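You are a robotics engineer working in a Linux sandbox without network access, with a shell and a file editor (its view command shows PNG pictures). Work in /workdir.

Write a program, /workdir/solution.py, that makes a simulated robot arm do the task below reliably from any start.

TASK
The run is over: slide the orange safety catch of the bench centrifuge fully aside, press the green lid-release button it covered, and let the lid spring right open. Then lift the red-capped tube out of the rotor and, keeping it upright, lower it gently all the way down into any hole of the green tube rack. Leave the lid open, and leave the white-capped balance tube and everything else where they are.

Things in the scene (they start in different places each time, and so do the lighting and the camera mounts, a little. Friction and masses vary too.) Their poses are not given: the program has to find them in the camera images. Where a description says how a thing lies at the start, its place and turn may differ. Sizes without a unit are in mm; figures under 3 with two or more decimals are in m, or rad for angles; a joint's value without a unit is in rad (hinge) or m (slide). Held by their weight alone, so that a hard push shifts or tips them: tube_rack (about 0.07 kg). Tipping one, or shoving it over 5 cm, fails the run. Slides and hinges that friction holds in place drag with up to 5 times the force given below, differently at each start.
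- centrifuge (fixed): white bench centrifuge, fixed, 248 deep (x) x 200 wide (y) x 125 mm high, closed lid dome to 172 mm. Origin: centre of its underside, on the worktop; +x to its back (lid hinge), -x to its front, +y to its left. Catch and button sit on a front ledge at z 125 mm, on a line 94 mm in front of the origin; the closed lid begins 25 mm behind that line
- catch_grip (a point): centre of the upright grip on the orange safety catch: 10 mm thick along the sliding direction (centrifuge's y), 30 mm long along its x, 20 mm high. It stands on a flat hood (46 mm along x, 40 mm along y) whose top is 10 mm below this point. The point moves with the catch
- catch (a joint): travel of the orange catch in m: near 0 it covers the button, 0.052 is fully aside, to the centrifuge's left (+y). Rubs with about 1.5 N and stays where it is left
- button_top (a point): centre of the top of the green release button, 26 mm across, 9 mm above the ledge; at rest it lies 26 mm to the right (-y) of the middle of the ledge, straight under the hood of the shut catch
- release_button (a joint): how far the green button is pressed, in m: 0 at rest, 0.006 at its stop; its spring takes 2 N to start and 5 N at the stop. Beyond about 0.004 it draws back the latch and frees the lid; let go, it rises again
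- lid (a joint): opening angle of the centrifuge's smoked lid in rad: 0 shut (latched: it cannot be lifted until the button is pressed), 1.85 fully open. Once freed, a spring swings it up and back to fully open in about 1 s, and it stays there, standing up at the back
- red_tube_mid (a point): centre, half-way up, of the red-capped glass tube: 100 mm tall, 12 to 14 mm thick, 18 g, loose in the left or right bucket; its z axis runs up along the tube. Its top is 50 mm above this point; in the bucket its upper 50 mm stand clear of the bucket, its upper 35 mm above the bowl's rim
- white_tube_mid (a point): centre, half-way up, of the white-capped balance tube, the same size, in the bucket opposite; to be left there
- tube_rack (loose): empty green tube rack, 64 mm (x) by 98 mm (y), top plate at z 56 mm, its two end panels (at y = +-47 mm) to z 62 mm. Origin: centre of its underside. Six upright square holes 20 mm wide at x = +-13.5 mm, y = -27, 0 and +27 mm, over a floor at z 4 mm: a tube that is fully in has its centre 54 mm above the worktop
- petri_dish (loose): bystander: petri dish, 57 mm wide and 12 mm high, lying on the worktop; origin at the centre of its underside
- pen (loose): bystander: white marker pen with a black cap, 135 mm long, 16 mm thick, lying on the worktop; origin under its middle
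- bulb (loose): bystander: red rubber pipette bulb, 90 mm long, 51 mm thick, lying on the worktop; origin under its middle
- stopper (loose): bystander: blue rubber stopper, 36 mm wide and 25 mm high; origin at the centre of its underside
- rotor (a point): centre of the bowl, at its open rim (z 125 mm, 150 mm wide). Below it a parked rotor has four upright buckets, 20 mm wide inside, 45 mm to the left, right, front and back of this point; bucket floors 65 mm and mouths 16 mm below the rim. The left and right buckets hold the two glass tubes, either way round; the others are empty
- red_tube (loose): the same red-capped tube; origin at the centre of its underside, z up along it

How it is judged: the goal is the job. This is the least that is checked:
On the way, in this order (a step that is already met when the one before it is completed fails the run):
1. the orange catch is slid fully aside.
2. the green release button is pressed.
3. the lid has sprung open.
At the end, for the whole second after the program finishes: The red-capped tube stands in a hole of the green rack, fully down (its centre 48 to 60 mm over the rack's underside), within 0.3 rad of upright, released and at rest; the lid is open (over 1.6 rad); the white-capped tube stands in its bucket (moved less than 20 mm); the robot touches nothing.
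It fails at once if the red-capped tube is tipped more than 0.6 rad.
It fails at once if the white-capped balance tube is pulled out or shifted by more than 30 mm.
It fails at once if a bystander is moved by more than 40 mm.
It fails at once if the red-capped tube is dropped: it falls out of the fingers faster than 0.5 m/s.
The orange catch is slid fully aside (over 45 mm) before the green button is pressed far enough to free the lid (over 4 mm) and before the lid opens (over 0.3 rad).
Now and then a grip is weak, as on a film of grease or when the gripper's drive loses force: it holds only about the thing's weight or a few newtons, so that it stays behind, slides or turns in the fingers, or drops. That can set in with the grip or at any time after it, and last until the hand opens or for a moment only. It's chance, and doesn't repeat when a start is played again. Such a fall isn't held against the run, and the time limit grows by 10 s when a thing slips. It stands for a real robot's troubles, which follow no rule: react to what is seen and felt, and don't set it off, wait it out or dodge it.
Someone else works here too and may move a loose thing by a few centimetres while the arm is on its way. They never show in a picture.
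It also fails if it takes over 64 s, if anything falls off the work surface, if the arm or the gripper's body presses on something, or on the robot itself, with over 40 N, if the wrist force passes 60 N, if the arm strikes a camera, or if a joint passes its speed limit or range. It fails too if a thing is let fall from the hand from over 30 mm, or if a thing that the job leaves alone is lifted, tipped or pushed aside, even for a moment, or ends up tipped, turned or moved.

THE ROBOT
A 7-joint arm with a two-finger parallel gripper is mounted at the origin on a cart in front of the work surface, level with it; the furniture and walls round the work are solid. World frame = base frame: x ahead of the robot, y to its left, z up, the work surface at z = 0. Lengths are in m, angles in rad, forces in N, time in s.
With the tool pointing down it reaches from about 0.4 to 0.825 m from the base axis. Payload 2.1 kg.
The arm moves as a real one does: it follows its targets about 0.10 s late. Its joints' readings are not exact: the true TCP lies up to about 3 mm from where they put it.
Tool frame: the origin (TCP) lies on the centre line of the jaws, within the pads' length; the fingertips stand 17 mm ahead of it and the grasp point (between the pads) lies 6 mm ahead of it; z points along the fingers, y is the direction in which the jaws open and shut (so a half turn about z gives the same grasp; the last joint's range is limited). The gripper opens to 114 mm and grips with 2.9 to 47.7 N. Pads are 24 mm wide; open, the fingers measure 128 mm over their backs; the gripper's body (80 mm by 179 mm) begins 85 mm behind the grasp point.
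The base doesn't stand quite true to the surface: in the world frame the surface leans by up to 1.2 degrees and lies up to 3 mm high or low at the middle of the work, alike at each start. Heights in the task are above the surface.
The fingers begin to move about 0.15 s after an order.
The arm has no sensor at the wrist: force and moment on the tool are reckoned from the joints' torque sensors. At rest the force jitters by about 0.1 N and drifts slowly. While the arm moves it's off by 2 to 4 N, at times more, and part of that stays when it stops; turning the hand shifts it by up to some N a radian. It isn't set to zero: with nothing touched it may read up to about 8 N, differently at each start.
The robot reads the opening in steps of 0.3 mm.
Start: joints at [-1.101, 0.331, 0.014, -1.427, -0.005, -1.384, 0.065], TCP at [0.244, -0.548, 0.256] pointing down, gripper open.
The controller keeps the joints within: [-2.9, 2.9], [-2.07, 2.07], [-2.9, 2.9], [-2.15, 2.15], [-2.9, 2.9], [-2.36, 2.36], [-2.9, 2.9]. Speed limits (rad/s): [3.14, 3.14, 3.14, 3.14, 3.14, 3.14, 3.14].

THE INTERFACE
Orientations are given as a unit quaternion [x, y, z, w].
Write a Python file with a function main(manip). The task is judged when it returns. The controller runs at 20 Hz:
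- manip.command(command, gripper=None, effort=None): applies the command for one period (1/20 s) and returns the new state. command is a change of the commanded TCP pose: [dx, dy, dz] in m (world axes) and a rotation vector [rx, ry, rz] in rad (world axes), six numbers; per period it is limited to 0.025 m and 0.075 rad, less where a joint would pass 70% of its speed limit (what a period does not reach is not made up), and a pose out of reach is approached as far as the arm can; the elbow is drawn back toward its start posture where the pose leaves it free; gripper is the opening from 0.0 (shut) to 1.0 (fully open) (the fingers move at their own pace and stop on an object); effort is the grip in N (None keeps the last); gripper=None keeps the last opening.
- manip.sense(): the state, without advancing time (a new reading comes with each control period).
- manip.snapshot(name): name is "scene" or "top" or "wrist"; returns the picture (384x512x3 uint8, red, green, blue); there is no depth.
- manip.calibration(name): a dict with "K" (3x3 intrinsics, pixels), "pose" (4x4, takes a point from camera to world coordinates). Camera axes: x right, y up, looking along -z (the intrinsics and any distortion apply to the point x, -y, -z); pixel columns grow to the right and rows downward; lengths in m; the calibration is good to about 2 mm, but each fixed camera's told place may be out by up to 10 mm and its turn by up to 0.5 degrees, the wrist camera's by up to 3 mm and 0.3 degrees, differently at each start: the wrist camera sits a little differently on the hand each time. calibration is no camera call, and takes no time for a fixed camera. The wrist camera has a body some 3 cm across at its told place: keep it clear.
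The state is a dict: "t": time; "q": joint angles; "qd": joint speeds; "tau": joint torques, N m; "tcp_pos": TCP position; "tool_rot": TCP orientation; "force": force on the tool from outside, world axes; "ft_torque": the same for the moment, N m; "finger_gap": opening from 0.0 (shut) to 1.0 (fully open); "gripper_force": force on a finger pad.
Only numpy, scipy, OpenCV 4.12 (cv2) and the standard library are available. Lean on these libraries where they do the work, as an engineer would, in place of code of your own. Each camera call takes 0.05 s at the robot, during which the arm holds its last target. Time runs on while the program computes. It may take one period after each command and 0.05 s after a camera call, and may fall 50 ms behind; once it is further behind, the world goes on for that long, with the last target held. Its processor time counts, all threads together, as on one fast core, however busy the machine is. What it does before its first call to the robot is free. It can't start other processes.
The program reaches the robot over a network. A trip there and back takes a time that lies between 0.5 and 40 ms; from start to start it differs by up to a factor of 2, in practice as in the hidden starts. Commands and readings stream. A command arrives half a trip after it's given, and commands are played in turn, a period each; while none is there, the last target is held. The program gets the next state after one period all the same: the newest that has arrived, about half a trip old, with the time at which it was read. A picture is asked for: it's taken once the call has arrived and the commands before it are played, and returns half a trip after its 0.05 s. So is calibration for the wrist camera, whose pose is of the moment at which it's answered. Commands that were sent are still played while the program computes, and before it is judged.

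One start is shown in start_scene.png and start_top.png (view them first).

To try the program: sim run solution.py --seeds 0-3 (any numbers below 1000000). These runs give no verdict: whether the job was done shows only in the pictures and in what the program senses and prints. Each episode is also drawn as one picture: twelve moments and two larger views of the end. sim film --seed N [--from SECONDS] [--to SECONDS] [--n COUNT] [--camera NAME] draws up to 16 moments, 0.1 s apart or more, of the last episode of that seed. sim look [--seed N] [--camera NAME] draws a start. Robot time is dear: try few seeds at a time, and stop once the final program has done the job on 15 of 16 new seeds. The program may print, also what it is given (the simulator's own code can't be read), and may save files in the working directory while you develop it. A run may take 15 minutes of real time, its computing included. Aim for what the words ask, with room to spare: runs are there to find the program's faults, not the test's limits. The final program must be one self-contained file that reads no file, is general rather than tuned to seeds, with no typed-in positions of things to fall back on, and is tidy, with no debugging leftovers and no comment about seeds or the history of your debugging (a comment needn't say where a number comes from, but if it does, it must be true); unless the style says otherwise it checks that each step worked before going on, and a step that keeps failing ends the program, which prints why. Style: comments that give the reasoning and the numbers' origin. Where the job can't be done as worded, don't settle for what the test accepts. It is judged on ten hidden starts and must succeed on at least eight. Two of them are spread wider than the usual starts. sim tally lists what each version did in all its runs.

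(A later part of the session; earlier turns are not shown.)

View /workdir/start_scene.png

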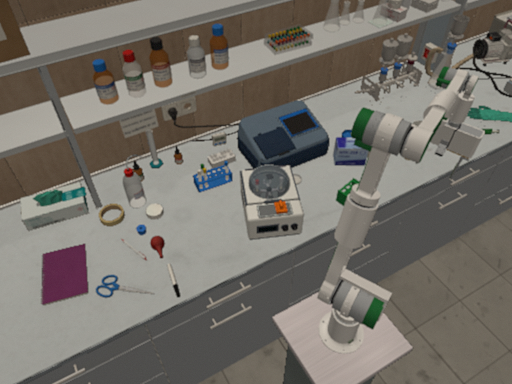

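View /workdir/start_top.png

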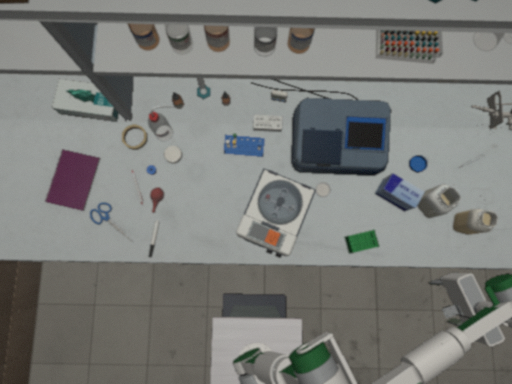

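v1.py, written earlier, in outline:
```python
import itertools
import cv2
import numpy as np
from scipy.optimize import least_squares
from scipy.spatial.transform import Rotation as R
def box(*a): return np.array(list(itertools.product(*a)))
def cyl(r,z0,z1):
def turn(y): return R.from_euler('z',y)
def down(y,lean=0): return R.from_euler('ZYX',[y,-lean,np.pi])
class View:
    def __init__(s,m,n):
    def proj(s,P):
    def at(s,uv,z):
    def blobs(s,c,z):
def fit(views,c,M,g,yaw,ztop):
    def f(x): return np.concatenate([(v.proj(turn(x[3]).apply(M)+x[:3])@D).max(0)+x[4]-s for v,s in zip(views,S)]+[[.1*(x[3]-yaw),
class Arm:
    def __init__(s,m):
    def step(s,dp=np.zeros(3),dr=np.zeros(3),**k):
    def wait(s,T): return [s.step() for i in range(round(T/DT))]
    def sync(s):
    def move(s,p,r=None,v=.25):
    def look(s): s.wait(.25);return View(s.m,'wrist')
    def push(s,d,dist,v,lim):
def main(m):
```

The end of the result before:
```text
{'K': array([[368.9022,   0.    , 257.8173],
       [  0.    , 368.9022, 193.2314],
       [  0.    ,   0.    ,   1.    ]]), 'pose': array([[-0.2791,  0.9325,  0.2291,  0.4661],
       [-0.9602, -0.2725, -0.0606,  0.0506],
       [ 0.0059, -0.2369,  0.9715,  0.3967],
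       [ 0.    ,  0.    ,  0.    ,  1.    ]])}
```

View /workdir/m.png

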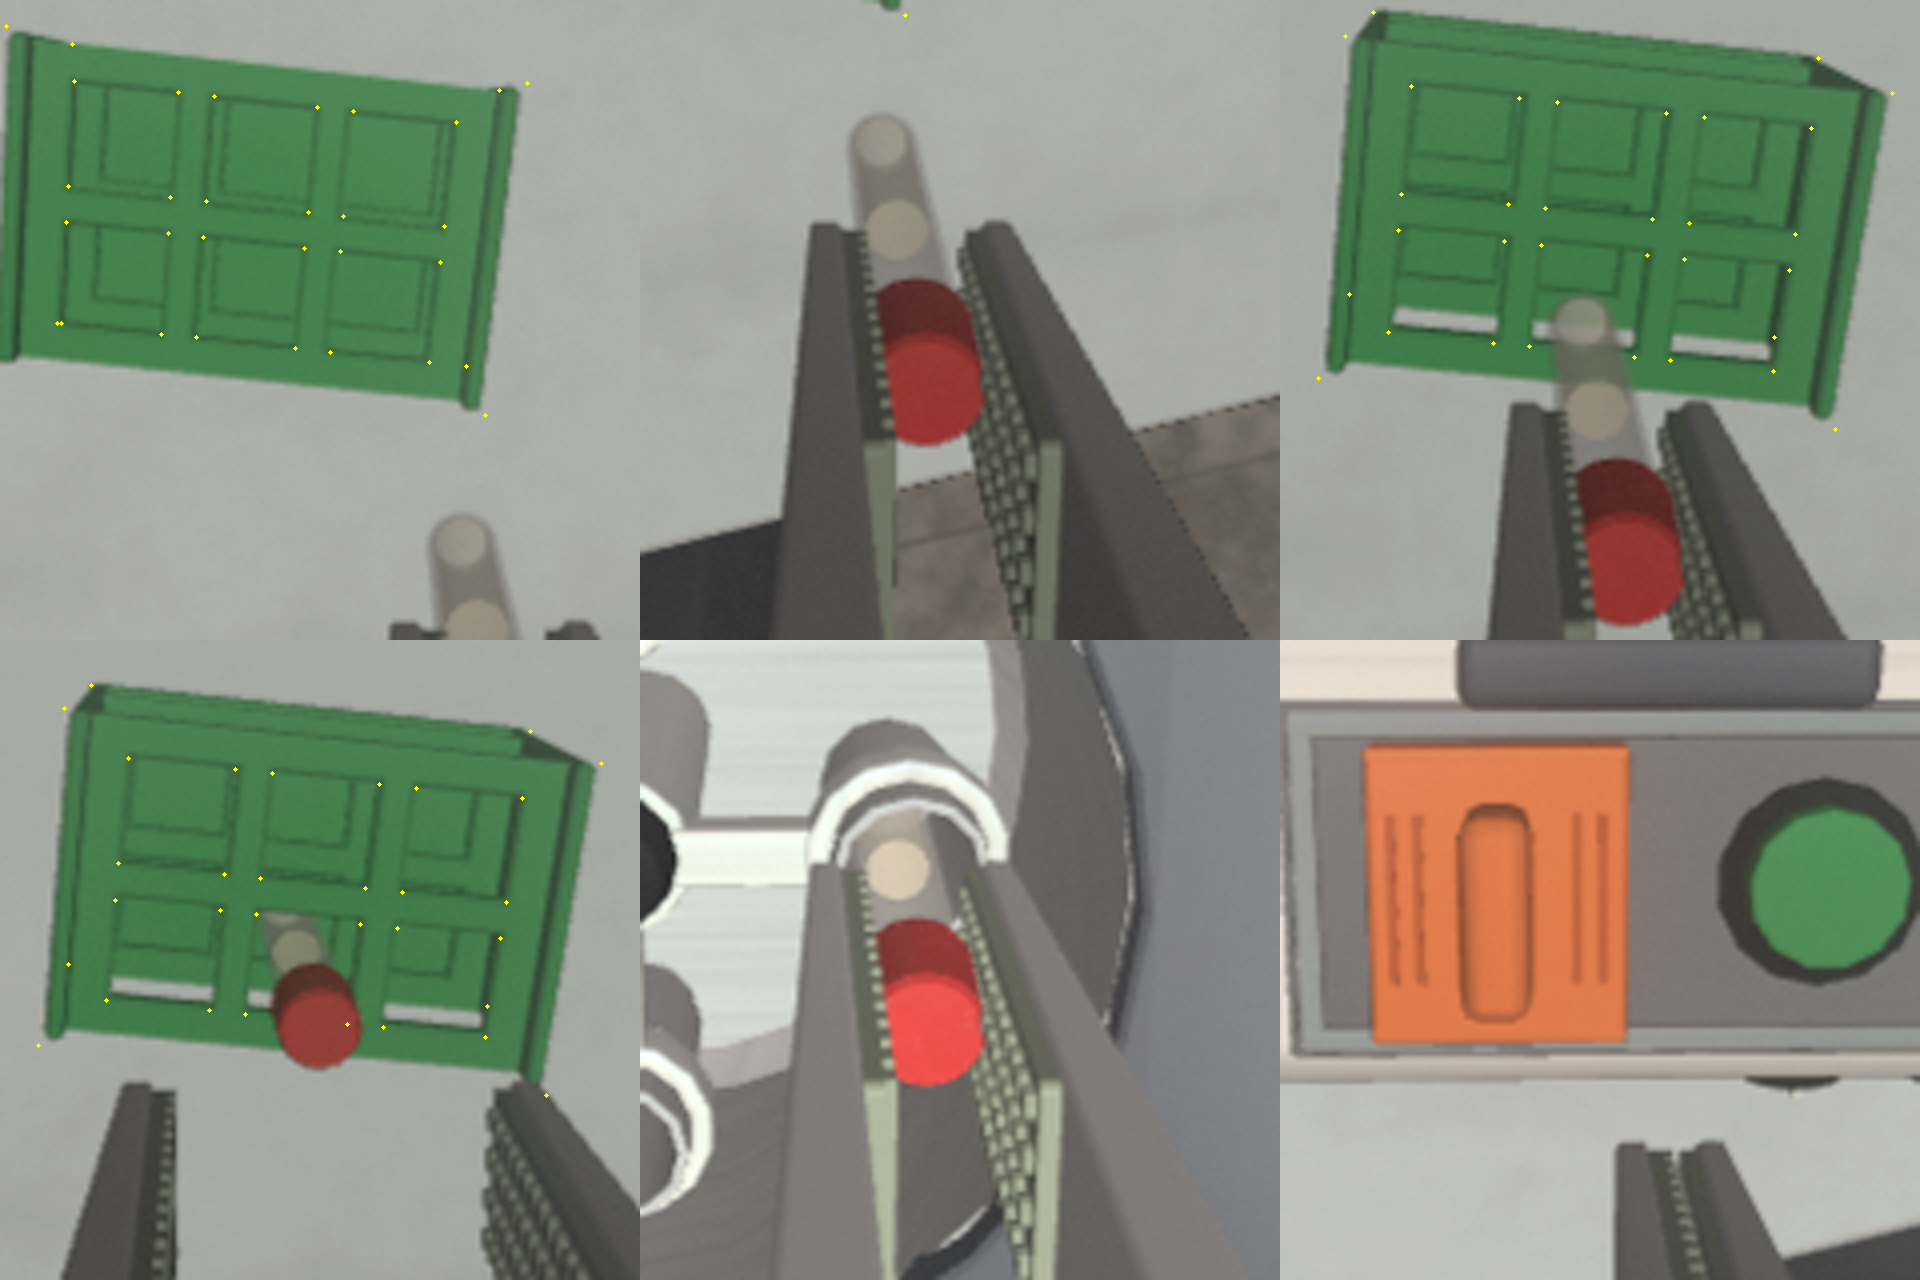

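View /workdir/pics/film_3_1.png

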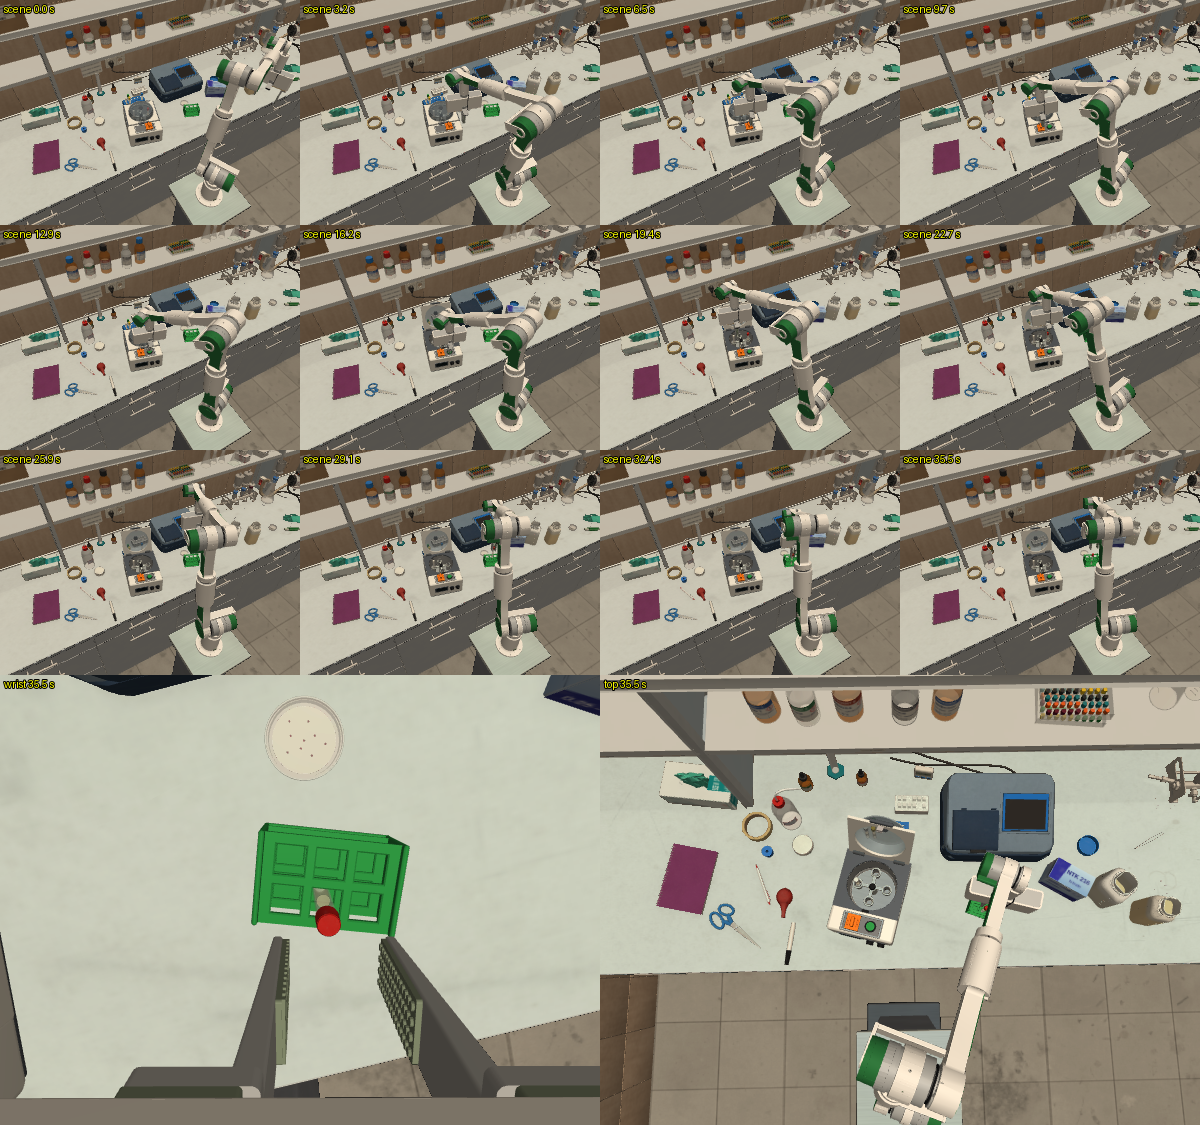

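```bash
cd /workdir; cat > a3.py <<'E'
from v1 import *
import pickle
V,S=pickle.load(open('d/r33742.pkl','rb'));V0=pickle.load(open('d/p1.pkl','rb'))
class M_:
    def __init__(s,v):s.v=v
    def snapshot(s,n):return s.v[1]
    def calibration(s,n):return s.v[2]
def go(vs,c,model,p0,g,yaw,zt):
    views=[View(M_(v),'') for v in vs];g=np.array(g)
    S=[(next(k for p,k in v.blobs(c,zt) if np.linalg.norm((p-g)[:2])<.05)@D).max(0) for v in views]
    def f(x):
        M,r=model(x[4:]);P=turn(x[3]).apply(M)+x[:3]
        return np.concatenate([(v.proj(P)@D+(r*v.K[0,0]/((P-v.o)@v.A[:,2]))[:,None]).max(0)-s for v,s in zip(views,S)]+[[x[3]-yaw]])
    r=least_squares(f,[*g,yaw,*p0],x_scale='jac');print(r.x,r.fun.std())
rack=lambda p:(box((-.032+p[0],.032-p[0]),(-.049+p[0],.049-p[0]),(p[0],.062-p[0])),p[1])
go([V[i] for i in (26,28,29,31)],GREEN,rack,[.002,.002],[.529,-.247,0],-.35,.05)
go([V[i] for i in (26,28)],GREEN,rack,[.002,.002],[.529,-.247,0],-.35,.05)
go([V0[i] for i in (1,2)],GREEN,rack,[.002,.002],[.554,-.147,0],-.25,.05)
hood=lambda p:(box((-.023+p[0],.023-p[0]),(-.02+p[0],.02-p[0]),(-p[0],-p[2]+p[0])),p[1])
go([V[i] for i in (1,2)],ORANGE,hood,[.001,.001,.01],[.463,.111,.14],-.25,.14)
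go([V0[i] for i in (3,4,5)],ORANGE,hood,[.001,.001,.01],[.468,.113,.14],0,.14)
cap=lambda p:(cyl(p[0],0,-p[1]),0)
go([V[i] for i in (15,16,19,20,21)],RED,cap,[.007,.015],[.5736,.059,.164],0,.16)
go([V[i] for i in (16,19,20,21)],RED,cap,[.007,.015],[.5736,.059,.164],0,.16)
E
python3 a3.py
```

```text
[ 0.5295 -0.2474  0.0025 -0.3524  0.0024  0.001 ] 0.49910061687318
[ 0.5295 -0.2474  0.0091 -0.3539  0.0031  0.001 ] 0.26249104437194803
[ 0.5544 -0.1476 -0.0055 -0.2499  0.0012  0.0014] 0.3511294343359118
[ 0.4633  0.1114  0.1419 -0.2516  0.0012  0.0008  0.0069] 0.4365113865060775
[0.4708 0.1137 0.1442 0.0038 0.0016 0.0012 0.0097] 0.3725626708218109
[ 0.5741  0.0585  0.1636 -0.0404  0.0064  0.0128] 1.5694612960552496
[ 0.5736  0.0584  0.1634 -0.0323  0.0064  0.0159] 1.1138286565423936
```

```bash
cd /workdir; cat >> a3.py <<'E'
print()
go([V[i] for i in (16,19)],RED,cap,[.007,.015],[.5736,.059,.164],0,.16)
go([V[i] for i in (16,19,20)],RED,cap,[.007,.015],[.5736,.059,.164],0,.16)
go([V[i] for i in (20,21)],RED,cap,[.007,.015],[.5736,.059,.164],0,.16)
ims=[]
for i in (15,16,19,20,21,23):
    v=View(M_(V[i]),'');u=v.proj(np.array([.5736,.0584,.156])).astype(int);im=v.im[...,::-1].copy()
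    k=next(k for p,k in v.blobs(RED,.16) if np.linalg.norm(p[:2]-[.5736,.0584])<.03)
    o=np.maximum(u-30,0);c=cv2.resize(im[o[1]:o[1]+60,o[0]:o[0]+60],None,fx=8,fy=8,interpolation=0)
    for p in k: cv2.circle(c,tuple((p-o)*8+4),2,(0,255,0),-1)
    for p in v.proj(cyl(.0064,0,-.016)+[.5736,.0584,.1634]): cv2.circle(c,tuple(((p-o)*8+4).astype(int)),2,(0,255,255),-1)
    ims.append(c)
cv2.imwrite('m.png',np.vstack([np.hstack(ims[:3]),np.hstack(ims[3:])]))
E
python3 a3.py | tail -3; sim tally
```

View /workdir/m.png

```text
[0.5738 0.059  0.1637 0.0409 0.0064 0.0107] 1.1236851474499328
[ 0.5737  0.0587  0.1636 -0.0509  0.0064  0.0137] 1.1137753705685136
[ 0.5728  0.0583  0.1614 -0.0458  0.0067  0.0164] 0.335418285084402
version 1, p0.py: 1 runs, on seeds 0; peak wrist force 0 N, highest fall 0 mm, largest shift of a thing to be left alone 0 mm
version 2, p1.py: 1 runs, on seeds 0; peak wrist force 1 N, highest fall 0 mm, largest shift of a thing to be left alone 0 mm
version 3, dev.py: 1 runs, on seeds 1; peak wrist force 19 N, highest fall 0 mm, largest shift of a thing to be left alone 0 mm
The program as it stands hasn't run.
```

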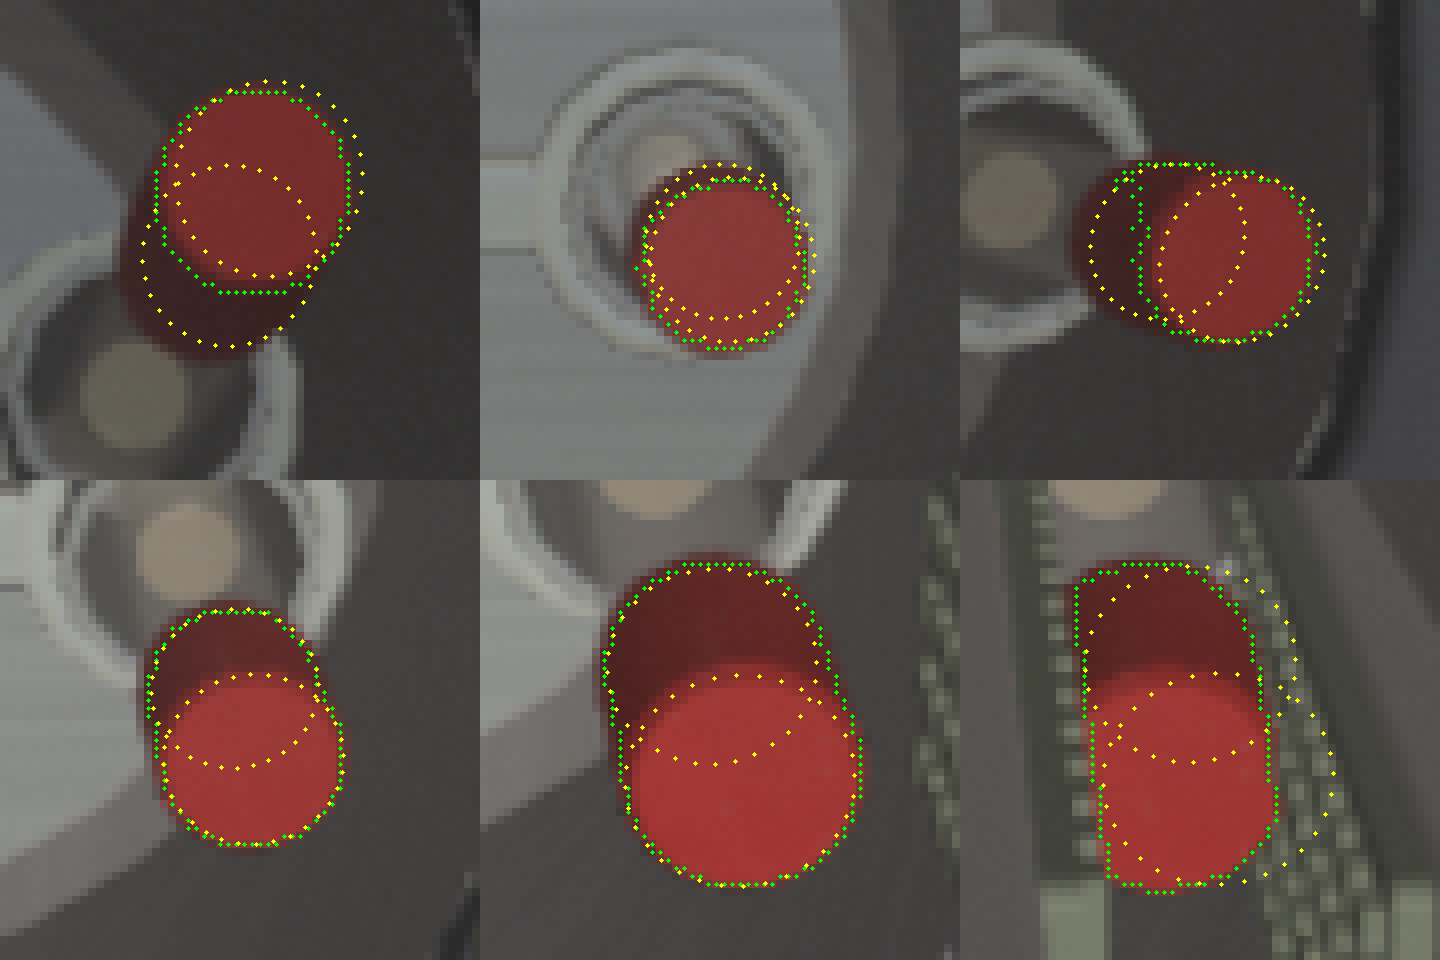

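```bash
cd /workdir; cat > solution.py <<'E'
"""Open the bench centrifuge and move its red-capped tube into the green rack.

The top camera only says roughly where to look. Everything that is touched is
measured with the wrist camera, by fitting its known shape to its coloured
outline, and every move into contact ends on force.

Units are m, rad, N and s. Sizes come from the task description unless marked
"measured", which means read off this robot's pictures or sensors.
"""
import itertools

import cv2
import numpy as np
from scipy.optimize import least_squares
from scipy.spatial.transform import Rotation

PERIOD = 0.05
UP = np.array([0.0, 0.0, 1.0])
TRIES = 3

# Gripper.
FULL_OPENING = 0.114
FINGERTIP = 0.017         # ahead of the TCP
TUBE_OPENING = 0.034      # 10 mm of room on each side of the thickest tube
TUBE_GRIP = 20.0          # 100 times the tube's weight, under half the gripper's maximum
GRIP_DEPTH = 0.030        # fingertips below the tube's top: 5 mm above the bowl's rim

# Centrifuge. Its frame here has its origin at the top of the button at rest.
BUTTON_HEIGHT = 0.134
DECK = -0.009             # the ledge and the bowl's rim
HOOD_TOP = 0.005          # measured
CATCH_TRAVEL = 0.052
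ROTOR = np.array([0.119, 0.026, DECK])    # x measured
BUCKET_OFFSET = 0.045
CAP_OVER_RIM = 0.035

# Tube and rack.
TUBE_LENGTH = 0.100
CAP_LENGTH = 0.017        # measured
RACK_PLATE = 0.056
RACK_FLOOR = 0.004
MIDDLE_HOLES = np.array([[0.0135, 0.0, 0.0], [-0.0135, 0.0, 0.0]])
HOVER = RACK_PLATE + 0.016    # height of the tube's foot while aiming: 10 mm over the panels

# Colours as (lowest hue, highest hue, least saturation, least value) on OpenCV's
# scales. Measured hues: catch 11, button and rack 67, cap 0. The low limits on
# saturation and value keep the shaded sides in the outline.
ORANGE = (6, 25, 110, 35)
GREEN = (48, 82, 75, 15)
RED = (-12, 5, 70, 20)

ANGLES = np.linspace(0, 2 * np.pi, 48, endpoint=False)
COMPASS = np.c_[np.cos(ANGLES), np.sin(ANGLES)]


class Failure(Exception):
    """A step did not work and trying again will not help."""


# ---------------------------------------------------------------- geometry

def box(xs, ys, zs):
    return np.array(list(itertools.product(xs, ys, zs)))


def cylinder(radius, *heights):
    return np.vstack([np.c_[radius * COMPASS, np.full(len(COMPASS), z)] for z in heights])


def turn(yaw):
    return Rotation.from_euler("z", yaw)


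def pointing_down(yaw, lean=0.0):
    """Hand with its camera towards `yaw`; `lean` tips its body the other way."""
    return Rotation.from_euler("ZYX", [yaw, -lean, np.pi])


class Frame:
    """Place and heading of something that stands upright."""

    def __init__(self, pos, yaw):
        self.pos, self.yaw = np.array(pos, float), yaw

    def world(self, points):
        return self.pos + turn(self.yaw).apply(points)

    def local(self, points):
        return turn(-self.yaw).apply(points - self.pos)


# Convex shapes to fit. The boxes are drawn in by 1 to 2 mm because their edges
# are rounded; that, the hood's depth and the cap's radius are measured.
HOOD_SHAPE = box((-0.022, 0.022), (-0.019, 0.019), (-0.001, -0.008))
RACK_SHAPE = box((-0.030, 0.030), (-0.047, 0.047), (0.002, 0.060))
BUTTON_SHAPE = cylinder(0.013, 0.0, -0.003)
CAP_SHAPE = cylinder(0.007, 0.0, -CAP_LENGTH)


# ------------------------------------------------------------------ seeing

class View:
    """A picture, with the poses of the camera and the hand when it was taken."""

    def __init__(self, manip, camera):
        self.rgb = manip.snapshot(camera)
        calibration = manip.calibration(camera)
        state = manip.sense()
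        self.hsv = cv2.cvtColor(self.rgb, cv2.COLOR_RGB2HSV)
        self.K = np.asarray(calibration["K"])
        pose = np.asarray(calibration["pose"])
        self.origin, self.axes = pose[:3, 3], pose[:3, :3] * [1, -1, -1]
        self.tcp, self.tool = state["tcp_pos"], Rotation.from_quat(state["tool_rot"])

    def project(self, points):
        image = (points - self.origin) @ self.axes @ self.K.T
        return image[..., :2] / image[..., 2:]

    def project_from_hand(self, points):
        return self.project(self.tcp + self.tool.apply(points))

    def ray(self, pixel):
        return self.axes @ np.linalg.solve(self.K, [*pixel, 1.0])

    def at_height(self, pixel, z):
        ray = self.ray(pixel)
        return self.origin + ray * (z - self.origin[2]) / ray[2]

    def in_hand(self, pixel, axis, value):
        """Tool-frame point seen at `pixel`, given one of its coordinates."""
        origin, ray = self.tool.inv().apply([self.origin - self.tcp, self.ray(pixel)])
        return origin + ray * (value - origin[axis]) / ray[axis]

    def brightness(self, points):
        pixels = np.float32(self.project(points))[None]
        return cv2.remap(self.hsv, pixels, None, cv2.INTER_LINEAR)[0, :, 2].astype(float)

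    def outlines(self, colour, least_area=40):
        """Outlines of the patches of a colour, largest first."""
        low, high, saturation, value = colour
        h, s, v = cv2.split(self.hsv)
        mask = ((h.astype(np.int16) - low) % 180 <= high - low) & (s >= saturation) & (v >= value)
        found, _ = cv2.findContours(np.uint8(mask), cv2.RETR_EXTERNAL, cv2.CHAIN_APPROX_NONE)
        found = [c[:, 0] for c in found if cv2.contourArea(c) >= least_area]
        return sorted(found, key=cv2.contourArea, reverse=True)

    def outline_near(self, colour, point, reach):
        """The largest patch of a colour within `reach` of a point, or None."""
        for outline in self.outlines(colour):
            if np.linalg.norm(self.at_height(middle(outline), point[2]) - point) < reach:
                return outline
        return None


def middle(outline):
    return (outline.min(axis=0) + outline.max(axis=0)) / 2


def extent(pixels):
    """How far a set of pixels reaches in each compass direction."""
    return (pixels @ COMPASS.T).max(axis=0)


def fit_shape(name, views, colour, shape, guess, reach, hand=None):
    """The frame in which `shape` has the outline seen in each of the views.

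    Outlines are compared by their extents, so holes and shading do not matter.
    A free margin in pixels takes up blur and the colour threshold. Height comes
    from parallax, so with one view it is left as guessed. Directions in which
    the tool-frame points `hand` could hide the outline are left out.
    """
    seen = []
    for view in views:
        outline = view.outline_near(colour, guess.world(shape.mean(axis=0)), reach)
        if outline is None:
            raise Failure(f"the {name} is not to be seen where it should be")
        extents = extent(outline)
        hidden = -np.inf if hand is None else extent(view.project_from_hand(hand))
        seen.append((view, extents, extents > hidden))

    def frame(x):
        return Frame(guess.pos + x[:3] / 1000, guess.yaw + x[3] / 100)

    def residuals(x):
        points = frame(x).world(shape)
        misfit = [(extent(view.project(points)) + x[4] - extents)[visible]
                  for view, extents, visible in seen]
        priors = [x[2] * (0.3 if len(views) > 1 else 100), x[3] * 0.1, x[4] * 0.5]
        return np.concatenate(misfit + [priors])

    # The unknowns are in mm, 0.01 rad and pixels, which weigh about the same.
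    result = least_squares(residuals, np.zeros(5), loss="soft_l1")
    # Measured: a true fit leaves about 0.3 pixels, with a margin under 2 pixels.
    if np.median(np.abs(result.fun)) > 2 or abs(result.x[4]) > 5:
        raise Failure(f"what was taken for the {name} has the wrong shape")
    return frame(result.x)


def survey(manip):
    """Rough frames of the catch's hood and of the rack, from the top camera."""
    view = View(manip, "top")

    def candidates(colour, height, area):
        # Patches of about the right size, and about within the arm's reach. That
        # leaves out the arm's own green parts and the bottles on the shelf.
        for outline in view.outlines(colour):
            hull = [view.at_height(p, height) for p in cv2.convexHull(outline)[:, 0]]
            ratio = cv2.contourArea(np.float32(hull)[:, :2].copy()) / area
            place = view.at_height(middle(outline), height)
            if 0.4 < ratio < 2.5 and place[0] > 0.3 and np.hypot(*place[:2]) < 0.85:
                yield place

    def lid_contrast(hood):
        # Measured: the dome is a dark disc of 83 mm radius in a white lid.
        centre = hood.world(ROTOR)
        return np.mean(view.brightness(centre + cylinder(0.092, 0.0))
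                       - view.brightness(centre + cylinder(0.075, 0.0)))

    hoods = [Frame(place, yaw)
             for place in candidates(ORANGE, BUTTON_HEIGHT + HOOD_TOP, 0.046 * 0.040)
             for yaw in np.arange(-1.5, 1.5, 0.03)]
    rack = next(candidates(GREEN, RACK_PLATE / 2, 0.064 * 0.098), None)
    if not hoods or rack is None:
        raise Failure("the top camera does not show both the orange catch and the green rack")
    return max(hoods, key=lid_contrast), Frame([*rack[:2], 0.0], 0.0)


def fit_rack(views, rack, hand=None):
    """The rack's frame. It is found afresh, as someone may have moved it."""
    view = views[-1]
    outline = view.outline_near(GREEN, rack.pos + UP * RACK_PLATE / 2, 0.10)
    if outline is None:
        raise Failure("the rack is no longer to be seen")
    plate = [view.at_height(p, rack.pos[2] + RACK_PLATE)[:2] for p in cv2.convexHull(outline)[:, 0]]
    centre, (width, length), degrees = cv2.minAreaRect(np.float32(plate))
    guess = Frame([*centre, rack.pos[2]], np.radians(degrees - 90 * (width > length)))
    return fit_shape("rack", views, GREEN, RACK_SHAPE, guess, 0.04, hand)


def lid_is_up(view, centrifuge):
    """The shut lid is as white as the ledge; the deck under it is dark grey."""
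    ledge = box((-0.01, 0.01), ROTOR[1] + np.array([-0.08, 0.08]), (DECK,))
    deck = ROTOR + box((-0.08, -0.07), (-0.075, 0.075), (0.0,))
    white, dark = (np.median(view.brightness(centrifuge.world(p))) for p in (ledge, deck))
    return dark < 0.72 * white    # measured ratios: about 1 shut, 0.5 open


class HeldTube:
    """Where the tube lies in the tool frame, as the wrist camera sees it.

    The camera's mount is out by up to 3 mm, which is all the play a tube has in
    a hole. Seeing tube and rack through the same camera cancels that error.
    """

    def __init__(self, view, top, thickness):
        self.radius = thickness / 2
        self.cap = view.tool.inv().apply(top - UP * CAP_LENGTH / 2 - view.tcp)
        self.axis = np.array([0.0, 0.0, 1.0])    # from cap to foot
        pixel = self._cap_pixel(view)
        if pixel is not None:
            self.cap = view.in_hand(pixel, 2, self.cap[2])
        self.gripped_at = self.cap[2]

    @property
    def foot(self):
        return self.cap + self.axis * (TUBE_LENGTH - CAP_LENGTH / 2)

    @property
    def slid(self):
        return abs(self.cap[2] - self.gripped_at)

    def blind_spot(self):
        """Tool-frame points round the tube and the fingers."""
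        return np.vstack([self.foot + cylinder(self.radius + 0.003, 0.0),
                          box((-0.015, 0.015), (-0.02, 0.02), (-0.05, FINGERTIP))])

    def _cap_pixel(self, view):
        # A cap that has slid to the fingertips is 30 pixels from where it was.
        expected = view.project_from_hand(self.cap)
        pixels = (middle(outline) for outline in view.outlines(RED, least_area=150))
        return next((p for p in pixels if np.linalg.norm(p - expected) < 45), None)

    def follow_cap(self, view):
        """Allow for sliding along the fingers. False if the tube has left them."""
        pixel = self._cap_pixel(view)
        if pixel is None:
            return False
        self.cap[2] = view.in_hand(pixel, 0, self.cap[0])[2]
        return self.cap[2] - CAP_LENGTH / 2 < FINGERTIP

    def find_foot(self, view):
        """Measure the tube's lean from its foot, which shows grey against the rack."""
        zoom, half = 3, 36    # search +-36 pixels (25 mm) in thirds of a pixel
        foot, edge, cap = view.project_from_hand(
            [self.foot, self.foot + [0, self.radius, 0], self.cap])
        patch = cv2.getRectSubPix(view.rgb, (2 * half + 1,) * 2, tuple(foot)).astype(np.float32)
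        red, green, _ = cv2.split(cv2.resize(patch, None, fx=zoom, fy=zoom))
        greenness = (green - red) / (green + red + 1)

        # The pattern is the tube's round end with a short piece of its sides:
        # green in a 2-pixel band outside the edge, and not green inside it.
        radius = np.linalg.norm(edge - foot)
        along = (cap - foot) / np.linalg.norm(cap - foot)
        steps = np.arange(-16 * zoom, 16 * zoom + 1) / zoom
        grid = np.dstack(np.meshgrid(steps, steps))
        run = grid @ along
        off_edge = np.linalg.norm(grid - np.maximum(run, 0)[..., None] * along, axis=2) - radius
        outside, inside = ((run < 8) & (np.abs(off_edge - side) < 1) for side in (1, -1))
        contrast = cv2.filter2D(greenness, -1, outside / outside.sum() - inside / inside.sum())
        _, best, _, place = cv2.minMaxLoc(contrast)
        # With less contrast the foot is not over the rack yet: keep the last estimate.
        if best > 0.07:
            pixel = foot + (np.array(place) - (len(contrast) - 1) / 2) / zoom
            axis = view.in_hand(pixel, 2, self.foot[2]) - self.cap
            # The pads keep the tube square to the jaws, so sideways it is an offset, not a lean.
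            self.cap[1] += axis[1]
            self.axis = axis * [1, 0, 1] / np.hypot(axis[0], axis[2])

    def upright(self, yaw):
        """The hand's orientation that makes the tube hang plumb."""
        return pointing_down(yaw, -np.arcsin(self.axis[0]))


# ------------------------------------------------------------------ moving

class Arm:
    """Smooth moves and guarded pushes on top of the incremental controller."""

    def __init__(self, manip):
        self.manip = manip
        self.states = [manip.sense()]
        self.adopt_reading()

    def recent(self, key):
        """Mean reading over the last 0.2 s."""
        return np.mean([state[key] for state in self.states[-4:]], axis=0)

    @property
    def opening(self):
        return self.states[-1]["finger_gap"] * FULL_OPENING

    def adopt_reading(self):
        """The controller's target can't be read, but a free arm comes to rest on it."""
        self.pos = self.recent("tcp_pos")
        self.rot = Rotation.from_quat([state["tool_rot"] for state in self.states[-4:]]).mean()

    def step(self, shift=(0, 0, 0), spin=(0, 0, 0), **gripper):
        self.states.append(self.manip.command(np.r_[shift, spin].astype(float), **gripper))
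        self.pos = self.pos + shift
        self.rot = Rotation.from_rotvec(spin) * self.rot

    def wait(self, seconds):
        for _ in range(round(seconds / PERIOD)):
            self.step()

    def jaws(self, opening):
        self.step(gripper=opening / FULL_OPENING, effort=TUBE_GRIP)

    def move(self, pos, rot=None, speed=0.25):
        """Minimum-jerk move in a straight line, at a mean speed of `speed` at most."""
        shift = pos - self.pos
        spin = np.zeros(3) if rot is None else (rot * self.rot.inv()).as_rotvec()
        distance = np.linalg.norm(shift)
        # Peak rates are 1.9 times the mean, so 0.6 rad/s keeps under the controller's
        # 1.5 rad/s; 2.4 sqrt(distance) keeps the acceleration to 1 m/s^2.
        seconds = max(distance / speed, np.linalg.norm(spin) / 0.6, 2.4 * distance ** 0.5, 0.2)
        u = np.linspace(0, 1, int(np.ceil(seconds / PERIOD)) + 1)
        for share in np.diff(u ** 3 * (10 - 15 * u + 6 * u ** 2)):
            self.step(shift * share, spin * share)

    def push(self, direction, distance, speed, force):
        """Advance until something resists with `force`; False if nothing does.

        The force reading drifts, so it is taken relative to the moment before.
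        """
        unloaded = self.recent("force")
        for _ in range(round(distance / (speed * PERIOD))):
            self.step(direction * speed * PERIOD)
            if (unloaded - self.states[-1]["force"]) @ direction > force:
                return True
        return False

    def unload(self, direction):
        """Draw the target back to where a push was stopped."""
        self.move(self.pos - direction * ((self.pos - self.states[-1]["tcp_pos"]) @ direction))

    def look(self):
        self.wait(0.25)    # the arm follows 0.1 s late and then sways a little
        return View(self.manip, "wrist")

    def look_from(self, frame, *places):
        """Wrist pictures with the TCP at each of some places in a frame."""
        views = []
        for place in places:
            self.move(frame.world(place), pointing_down(frame.yaw))
            views.append(self.look())
        return views


# ----------------------------------------------------------------- the job

def measure_rack(arm, rack):
    """Two pictures 100 mm apart give the rack's height while the hand is still empty."""
    # At 0.22 the fingertips pass 30 mm over the shut lid, should it be close by.
    arm.move(rack.world([-0.03, -0.06, 0.22]), pointing_down(rack.yaw))
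    arm.wait(0.45)
    arm.adopt_reading()
    views = [View(arm.manip, "wrist")] + arm.look_from(rack, [-0.03, 0.04, 0.22])
    return fit_rack(views, rack)


def slide_catch(arm, hood):
    """Push the catch to its stop with shut fingers. Returns the centrifuge's frame."""
    # The hand stays in front of the ledge so that the fingers don't hide it.
    lookout = [-0.03, 0.02, 0.07]
    views = arm.look_from(hood, [-0.03, -0.07, 0.08], lookout)
    hood = shut = fit_shape("catch", views, ORANGE, HOOD_SHAPE, hood, 0.05)
    left = turn(hood.yaw).apply([0, 1, 0])
    for attempt in range(TRIES):
        # Half the grip (5 mm), half the shut fingers (7 mm) and 10 mm of room;
        # the fingertips 8 mm over the hood, so that they cover 12 mm of the grip.
        beside = hood.world([0, -0.022, FINGERTIP + 0.008])
        arm.move(beside + UP * 0.03, pointing_down(shut.yaw))
        arm.move(beside)
        # The catch drags with up to 7.5 N and the reading is off by up to 4 N, so
        # more than that is the stop. The arm yields about 1 mm per N (measured).
        force = 13 + 5 * attempt
        to_go = CATCH_TRAVEL - shut.local(hood.pos)[1]
        arm.wait(0.3)
        arm.push(left, 0.010 + to_go + 0.001 * force, 0.025, force)
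        arm.unload(left)
        arm.move(arm.pos - left * 0.006)
        arm.move(arm.pos + UP * 0.025)

        views = arm.look_from(shut, lookout)
        hood = fit_shape("catch", views, ORANGE, HOOD_SHAPE, hood, 0.08)
        # The catch need not start at zero, so its travel is taken from the button,
        # which lies wholly bare once the hood has gone 33 mm.
        if shut.local(hood.pos)[1] > 0.035:
            guess = Frame(shut.pos - UP * HOOD_TOP, shut.yaw)
            button = fit_shape("button", views, GREEN, BUTTON_SHAPE, guess, 0.03)
            centrifuge = Frame(button.pos, shut.yaw)
            if centrifuge.local(hood.pos)[1] > CATCH_TRAVEL - 0.002:
                return centrifuge
    raise Failure("the catch does not slide fully aside")


def open_lid(arm, centrifuge):
    """Press the button to its stop and see that the lid has gone up."""
    # Upright, the gripper's body would be only some 10 mm outside the sweep of
    # the lid's front edge. Leaning it back more than doubles that.
    leaning = pointing_down(centrifuge.yaw, lean=0.14)
    touching = centrifuge.pos + UP * FINGERTIP
    for attempt in range(TRIES):
        arm.move(touching + UP * 0.035, leaning)
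        arm.move(touching + UP * 0.009)
        arm.wait(0.3)
        # The spring takes 5 N at the stop, and the reading is off by up to 4 N.
        arm.push(-UP, 0.025 + 0.003 * attempt, 0.012, 9 + 4 * attempt)
        arm.wait(1.0)    # the lid's swing; the latch stays drawn meanwhile
        arm.move(touching + UP * 0.045)
        if lid_is_up(arm.look(), centrifuge):
            return
    raise Failure("the lid does not open when the button is pressed")


def find_tube(arm, centrifuge):
    """The top of the red-capped tube, in whichever bucket it stands."""
    # The camera is 72 mm ahead of the TCP: this puts it over the bowl, well short of the lid.
    views = arm.look_from(centrifuge, ROTOR + [-0.05, -0.055, 0.09], ROTOR + [-0.05, 0.025, 0.09])
    for side in (-1, 1):
        top = centrifuge.world(ROTOR + [0, side * BUCKET_OFFSET, CAP_OVER_RIM])
        if views[0].outline_near(RED, top, 0.02) is not None:
            return fit_shape("red cap", views, RED, CAP_SHAPE, Frame(top, 0.0), 0.025).pos
    raise Failure("the red-capped tube is in neither bucket")


def lower_onto_floor(arm, height):
    """Lower the held tube by about `height` until it stands. False if it is stopped early."""
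    # The last 7 mm, twice the doubt in the height, are taken at a crawl.
    arm.wait(0.2)
    floor = arm.pos[2] - height
    if not arm.push(-UP, height - 0.007, 0.025, 4.0):
        arm.push(-UP, arm.pos[2] - floor + 0.007, 0.007, 2.5)
    arm.unload(-UP)
    return arm.pos[2] - floor < 0.007


def let_go(arm):
    arm.jaws(TUBE_OPENING)
    arm.wait(0.5)
    arm.move(arm.pos + UP * (GRIP_DEPTH + 0.03))


def still_held(arm, tube, view):
    return arm.opening > tube.radius and tube.follow_cap(view)


def lift_tube(arm, top, yaw):
    """Grip a standing tube and draw it straight up. None, with the hand clear, if it slips."""
    grip = top + UP * (FINGERTIP - GRIP_DEPTH)
    arm.jaws(TUBE_OPENING)
    arm.move(grip + UP * (GRIP_DEPTH + 0.015), pointing_down(yaw))
    arm.move(grip, speed=0.06)
    arm.jaws(0.0)
    arm.wait(0.35)
    view = arm.look()
    if not 0.009 < arm.opening < 0.018:    # tubes are 12 to 14 mm thick
        let_go(arm)
        return None
    tube = HeldTube(view, top, arm.opening)
    # The first check comes while the bucket, 49 mm deep, still guides the tube. At
    # the second its foot is 20 mm above the balance tube and the catch.
    for rise in (0.02, TUBE_LENGTH + 0.02):
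        arm.move(grip + UP * rise, speed=0.08)
        held = still_held(arm, tube, arm.look())
        if not held or tube.slid > 0.003:
            print("The tube slipped while being lifted: gripping it again.")
            if held:
                lower_onto_floor(arm, rise - tube.slid)
            let_go(arm)
            return None
    return tube


def yaw_clear_of_lid(place, centrifuge):
    """The least turn of the hand that keeps it 25 mm from the open lid at `place`."""
    # Seen from above: the open lid's middle and half sizes (measured), and points
    # on the gripper's body and on the camera.
    lid_middle, lid_half = ROTOR[:2] + [0.14, 0.0], [0.06, 0.10]
    hand = np.vstack([box((-0.04, 0, 0.04), np.linspace(-0.09, 0.09, 7), (0,)), [0.087, 0.017, 0]])

    def room(yaw):
        points = centrifuge.local(Frame(place, yaw).world(hand))[:, :2]
        return min((np.abs(points - lid_middle) - lid_half).max(axis=1).min(), 0.025)

    return max(centrifuge.yaw + np.array(sorted(np.linspace(-1.6, 1.6, 17), key=abs)), key=room)


def far_hole(rack, yaw):
    """The middle hole on the camera's side: over it the foot has only rack behind it."""
    return max(rack.world(MIDDLE_HOLES), key=lambda hole: hole @ turn(yaw).apply([1, 0, 0]))


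def aim_at_hole(arm, tube, rack, yaw):
    """Look and correct until the tube hangs plumb just over a hole. Returns rack and hole."""
    hole = None
    for _ in range(2 * TRIES):
        view = arm.look()
        if not still_held(arm, tube, view):
            raise Failure("the tube fell out of the fingers")
        if hole is not None:
            tube.find_foot(view)
        rack = fit_rack([view], rack, tube.blind_spot())
        # Keep to the chosen hole, unless the rack has been moved.
        kept = [h for h in rack.world(MIDDLE_HOLES)
                if hole is not None and np.linalg.norm(h - hole) < 0.005]
        hole = kept[0] if kept else far_hole(rack, yaw)
        rot = tube.upright(yaw)
        target = hole + UP * HOVER - rot.apply(tube.foot)
        # A correction of under half the tube's play needs no further look.
        settled = kept and np.linalg.norm((target - arm.pos)[:2]) < 0.0015
        arm.move(target, rot)
        if settled:
            return rack, hole
    raise Failure("the tube cannot be lined up with a hole")


def put_in_rack(arm, tube, rack, centrifuge):
    """Carry the tube to the rack and stand it in a hole. Returns the hole's frame."""
    yaw = yaw_clear_of_lid(far_hole(rack, centrifuge.yaw), centrifuge)
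    arm.move(np.r_[rack.pos[:2], arm.pos[2]], pointing_down(yaw))
    for _ in range(TRIES):
        rack, hole = aim_at_hole(arm, tube, rack, yaw)
        lower_onto_floor(arm, HOVER - RACK_FLOOR)
        # The tube may have slid either way in the fingers, so its depth is taken from the cap.
        view = arm.look()
        held = still_held(arm, tube, view)
        height = (view.tcp + view.tool.apply(tube.foot) - hole)[2]
        if not held or height < RACK_FLOOR + 0.007:
            let_go(arm)
            return Frame(hole, yaw)
        print("The tube was stopped above the rack's floor: aiming again.")
        arm.move(arm.pos + UP * (HOVER - height), speed=0.06)
    raise Failure("the tube does not go down into the rack")


def check_standing(arm, hole):
    """See that the released tube's cap is over the hole, at the height of one fully down."""
    expected = Frame(hole.pos + UP * (RACK_FLOOR + TUBE_LENGTH), hole.yaw)
    views = arm.look_from(expected, [-0.03, 0.0, 0.10], [-0.03, -0.06, 0.10])
    error = fit_shape("red cap", views, RED, CAP_SHAPE, expected, 0.03).pos - expected.pos
    # Leaning across its square hole, the tube's top can be 16 mm off centre.
    if np.hypot(*error[:2]) > 0.018 or abs(error[2]) > 0.006:
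        raise Failure("the tube does not stand fully down in its hole")


def main(manip):
    try:
        hood, rack = survey(manip)
        arm = Arm(manip)
        arm.jaws(0.0)
        rack = measure_rack(arm, rack)
        centrifuge = slide_catch(arm, hood)
        open_lid(arm, centrifuge)
        for _ in range(TRIES):
            tube = lift_tube(arm, find_tube(arm, centrifuge), centrifuge.yaw)
            if tube is not None:
                break
        else:
            raise Failure("the tube keeps slipping out of the grip")
        check_standing(arm, put_in_rack(arm, tube, rack, centrifuge))
        print("Done: the lid is open and the red-capped tube stands in the rack.")
    except Failure as reason:
        print(f"Stopped: {reason}.")
E
cat > dbg.txt <<'E'

np.set_printoptions(precision=4,suppress=True,linewidth=170)
_ls=least_squares;_R=[0]
def least_squares(*a,**k):
    _R[0]=_ls(*a,**k);return _R[0]
_fs=fit_shape
def fit_shape(name,views,*a,**k):
    f=_fs(name,views,*a,**k);print(' fit',name,len(views),f.pos,'%.3f m%.1f res%.2f'%(f.yaw,_R[0].x[4],np.median(abs(_R[0].fun))),np.round(_R[0].x[:4],1));return f
_p=Arm.push
def _push(s,d,dist,v,F):
    p0=s.pos.copy();f0=s.recent('force');n=len(s.states);r=_p(s,d,dist,v,F);fs=[(f0-x['force'])@d for x in s.states[n:]] or [0]
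    print(' push t%.1f hit=%s cmd %.1f/%.1f went %.1f Fmed %.1f max %.1f'%(s.states[-1]['t'],r,(s.pos-p0)@d*1e3,dist*1e3,(s.states[-1]['tcp_pos']-p0)@d*1e3,np.median(fs),max(fs)));return r
Arm.push=_push
_mm=cv2.minMaxLoc;_B=[0]
def mm(c):
    r=_mm(c);_B[0]=r[1];return r
cv2.minMaxLoc=mm
_ff=HeldTube.find_foot
def ff(s,v):
    f=s.foot;_ff(s,v);print(' foot',s.foot*1e3,'d',np.round((s.foot-f)*1e3,1),'lean %.3f c %.2f slid %.1f r %.1f'%(s.axis[0],_B[0],s.slid*1e3,s.radius*1e3))
HeldTube.find_foot=ff
_sh=still_held
def still_held(a,t,v):
    r=_sh(a,t,v)
    if not r or t.slid>.001 or a.states[-1]['gripper_force']<17: print(' HELD',r,'t%.1f slid %.1f gap %.1f gf %.1f'%(a.states[-1]['t'],t.slid*1e3,a.opening*1e3,a.states[-1]['gripper_force']))
    return r
E
cat > run.sh <<'E'
cat solution.py dbg.txt rec.txt > dev.py; sim run dev.py --seeds $1
E
bash run.sh 2-5
```

```text
seed 2: ran (36.41 s)
  peaks (forces smoothed over 0.04 s; joint_speed as a share of its limit): {'wrist_N': 14.22, 'joint_speed': 0.35}; upsets: ['tube_rack was moved 19 mm at 26.3 s']
  printed:
     fit rack 2 [ 0.5294 -0.3318 -0.0029] 0.472 m1.4 res0.21 [-2.8 -1.5 -2.9 -0.1]
     fit catch 2 [0.4857 0.1438 0.1415] -0.077 m1.1 res0.16 [-9.1 -1.2  2.5  1.3]
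     push t10.8 hit=True cmd 73.7/75.0 went 58.4 Fmed 7.0 max 13.4
     fit catch 1 [0.489  0.1912 0.1415] -0.078 m1.0 res0.10 [ 3.4 47.4 -0.  -0.1]
     fit button 1 [0.4856 0.1398 0.1365] -0.071 m-0.2 res0.12 [-0.1 -4.  -0.   0.6]
     push t15.2 hit=True cmd 17.4/25.0 went 15.2 Fmed 0.1 max 10.4
     fit red cap 2 [0.6032 0.1118 0.164 ] 0.029 m-0.4 res0.13 [0.4 0.1 1.5 2.9]
     fit rack 1 [ 0.5298 -0.3325 -0.0029] 0.479 m0.9 res0.09 [-1.3 -1.4  0.   0.9]
     foot [-0.5871  0.3501 87.1899] d [-0.2 -1.2 -0. ] lean -0.003 c 0.18 slid 0.6 r 6.0
     fit rack 1 [ 0.5464 -0.3402 -0.0029] 0.475 m1.5 res0.17 [-2.2 -1.8 -0.   0.5]
     foot [-0.5871  0.3501 87.1683] d [-0.  0.  0.] lean -0.003 c 0.17 slid 0.5 r 6.0
     fit rack 1 [ 0.5469 -0.34   -0.0029] 0.477 m1.5 res0.10 [-2.5 -2.   0.   0.1]
     push t30.4 hit=False cmd 61.3/61.0 went 59.1 Fmed 1.0 max 2.8
     push t31.6 hit=True cmd 8.8/13.7 went 6.7 Fmed -0.8 max 3.7
     fit red cap 2 [ 0.5592 -0.3349  0.1   ] -0.067 m-0.8 res0.15 [ 0.3 -1.1 -1.1  1. ]
    Done: the lid is open and the red-capped tube stands in the rack.
    saved d/r327.pkl t 35.1083
seed 3: ran (34.98 s)
  peaks (forces smoothed over 0.04 s; joint_speed as a share of its limit): {'wrist_N': 16.82, 'joint_speed': 0.35}; upsets: ['tube_rack was moved 25 mm at 1.3 s']
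  printed:
     fit rack 2 [ 0.3885 -0.1832 -0.0023] -0.209 m1.5 res0.24 [-1.4  0.8 -2.3 -0.2]
     fit catch 2 [0.428  0.0889 0.142 ] -0.139 m0.9 res0.12 [0.4 9.1 3.  4.1]
     push t10.1 hit=True cmd 67.5/75.0 went 57.4 Fmed 5.8 max 13.9
     fit catch 1 [0.4345 0.1358 0.142 ] -0.137 m1.0 res0.13 [ 6.5 46.9 -0.   0.2]
     fit button 1 [0.428  0.0847 0.137 ] -0.128 m-0.5 res0.14 [ 0.  -4.2 -0.   1.1]
     push t14.7 hit=True cmd 19.8/25.0 went 17.3 Fmed 0.5 max 9.1
     fit red cap 2 [0.5433 0.0489 0.1634] 0.008 m-0.2 res0.26 [ 0.1 -0.5  0.4  0.8]
     fit rack 1 [ 0.3898 -0.1818 -0.0023] -0.207 m0.8 res0.19 [-1.4  0.7  0.  -0.5]
     foot [-2.0301 -0.2813 87.0611] d [-0.5 -1.9 -0. ] lean -0.005 c 0.16 slid 0.0 r 6.0
     fit rack 1 [ 0.3893 -0.1831 -0.0023] -0.205 m1.7 res0.22 [-3.   1.3  0.  -0.3]
     foot [-2.0301 -0.2813 86.5185] d [-0. -0.  0.] lean -0.005 c 0.16 slid 0.5 r 6.0
     fit rack 1 [ 0.3895 -0.1831 -0.0023] -0.210 m1.7 res0.14 [-2.7  1.2  0.  -0.7]
     push t29.2 hit=False cmd 61.3/61.0 went 58.6 Fmed 1.0 max 2.7
     push t30.2 hit=True cmd 7.0/13.7 went 5.7 Fmed 1.3 max 3.4
     fit red cap 2 [ 0.4037 -0.1874  0.0983] -0.122 m-0.7 res0.29 [ 0.9 -1.5 -3.4  1.7]
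    Done: the lid is open and the red-capped tube stands in the rack.
    saved d/r74844.pkl t 33.675
seed 4: ran (35.1 s)
  peaks (forces smoothed over 0.04 s; joint_speed as a share of its limit): {'wrist_N': 13.18, 'joint_speed': 0.3}
  printed:
     fit rack 2 [ 0.4209 -0.2515 -0.006 ] 0.478 m1.5 res0.29 [-2.7 -1.6 -6.  -0. ]
     fit catch 2 [0.4285 0.1207 0.1386] 0.126 m0.8 res0.32 [ 9.2 -4.6 -0.4  3.6]
     push t10.6 hit=True cmd 72.5/75.0 went 59.0 Fmed 4.3 max 13.5
     fit catch 1 [0.422  0.1701 0.1386] 0.133 m0.9 res0.20 [-6.5 49.3  0.   0.7]
     fit button 1 [0.429  0.1187 0.1336] 0.117 m-0.6 res0.14 [ 0.5 -2.  -0.  -0.8]
     push t14.8 hit=True cmd 15.6/25.0 went 13.4 Fmed 0.9 max 9.4
     fit red cap 2 [0.5502 0.1134 0.1605] 0.002 m-0.3 res0.38 [ 0.8 -1.4  0.8  0.2]
     fit rack 1 [ 0.4213 -0.2519 -0.006 ] 0.481 m1.1 res0.05 [-1.8 -1.4  0.   0.2]
     foot [-1.774  -0.2871 87.0363] d [-0.2 -1.9 -0. ] lean -0.003 c 0.15 slid 0.0 r 6.0
     fit rack 1 [ 0.4212 -0.2513 -0.006 ] 0.474 m1.7 res0.22 [-3.4 -2.1  0.  -0.7]
     push t29.1 hit=False cmd 61.3/61.0 went 58.7 Fmed 1.5 max 3.6
     push t30.3 hit=True cmd 8.8/13.7 went 6.8 Fmed -1.7 max 2.7
     fit red cap 2 [ 0.4344 -0.2464  0.0986] 0.133 m-1.3 res0.20 [ 1.2 -1.2  0.6  0.7]
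    Done: the lid is open and the red-capped tube stands in the rack.
    saved d/r18691.pkl t 33.8
seed 5: ran (31.6 s)
  peaks (forces smoothed over 0.04 s; joint_speed as a share of its limit): {'wrist_N': 14.89, 'joint_speed': 0.33}
  printed:
     fit rack 2 [ 0.5832 -0.3136 -0.004 ] -0.099 m1.9 res0.15 [ 0.  -0.7 -4.  -0. ]
     fit catch 2 [0.4035 0.1701 0.1396] -0.017 m0.9 res0.23 [ 0.8 -0.6  0.6  1.3]
     push t10.9 hit=True cmd 71.2/75.0 went 60.7 Fmed 4.2 max 13.9
     fit catch 1 [0.4044 0.2203 0.1396] -0.015 m1.1 res0.19 [ 0.9 50.2 -0.   0.3]
     fit button 1 [0.4042 0.1684 0.1346] -0.009 m-0.5 res0.11 [ 0.7 -1.7 -0.   0.8]
     push t15.1 hit=True cmd 15.6/25.0 went 14.2 Fmed 1.5 max 9.3
     fit red cap 2 [0.5243 0.2371 0.1609] -0.012 m-0.1 res0.19 [-0.1 -0.2  0.3 -1.2]
     fit rack 1 [ 0.5841 -0.3146 -0.004 ] -0.103 m0.9 res0.17 [-1.1  0.7  0.  -0.2]
     foot [-15.1676  22.5308  86.2546] d [-14.   20.   -1.1] lean -0.153 c 0.16 slid 0.5 r 6.0
     fit rack 1 [ 0.5837 -0.3134 -0.004 ] -0.099 m1.9 res0.18 [-3.4  1.   0.   0.1]
     foot [-31.095   10.8394  82.3052] d [-15.9 -11.7  -4. ] lean -0.327 c 0.31 slid 0.6 r 6.0
     fit rack 1 [ 0.5837 -0.3139 -0.004 ] -0.099 m2.4 res0.16 [-1.7  0.9  0.   0.1]
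     foot [-30.8657   9.6483  81.7861] d [ 0.2 -1.2  0.1] lean -0.325 c 0.30 slid 0.0 r 6.0
     fit rack 1 [ 0.574  -0.2934 -0.004 ] 1.559 m-2.4 res0.37 [-14.  -18.8  -0.    7.2]
     foot [-30.6387   9.8788  81.3677] d [0.2 0.2 0.1] lean -0.322 c 0.30 slid 0.5 r 6.0
     fit rack 1 [ 0.5828 -0.3142 -0.004 ] -0.104 m2.5 res0.12 [-0.   0.4  0.   0. ]
     foot [-30.8664  10.1222  81.8364] d [-0.2  0.2 -0.1] lean -0.325 c 0.31 slid 0.0 r 6.0
     fit rack 1 [ 0.5723 -0.297  -0.004 ] 1.554 m-1.5 res0.42 [-14.1 -17.8  -0.    6.6]
    Stopped: the tube cannot be lined up with a hole.
    saved d/r64422.pkl t 30.3
seed 2 drawn, picture: /workdir/pics/film_7_2.png
seed 3 drawn, picture: /workdir/pics/film_7_3.png
seed 4 drawn, picture: /workdir/pics/film_7_4.png
seed 5 drawn, picture: /workdir/pics/film_7_5.png
4 run
```

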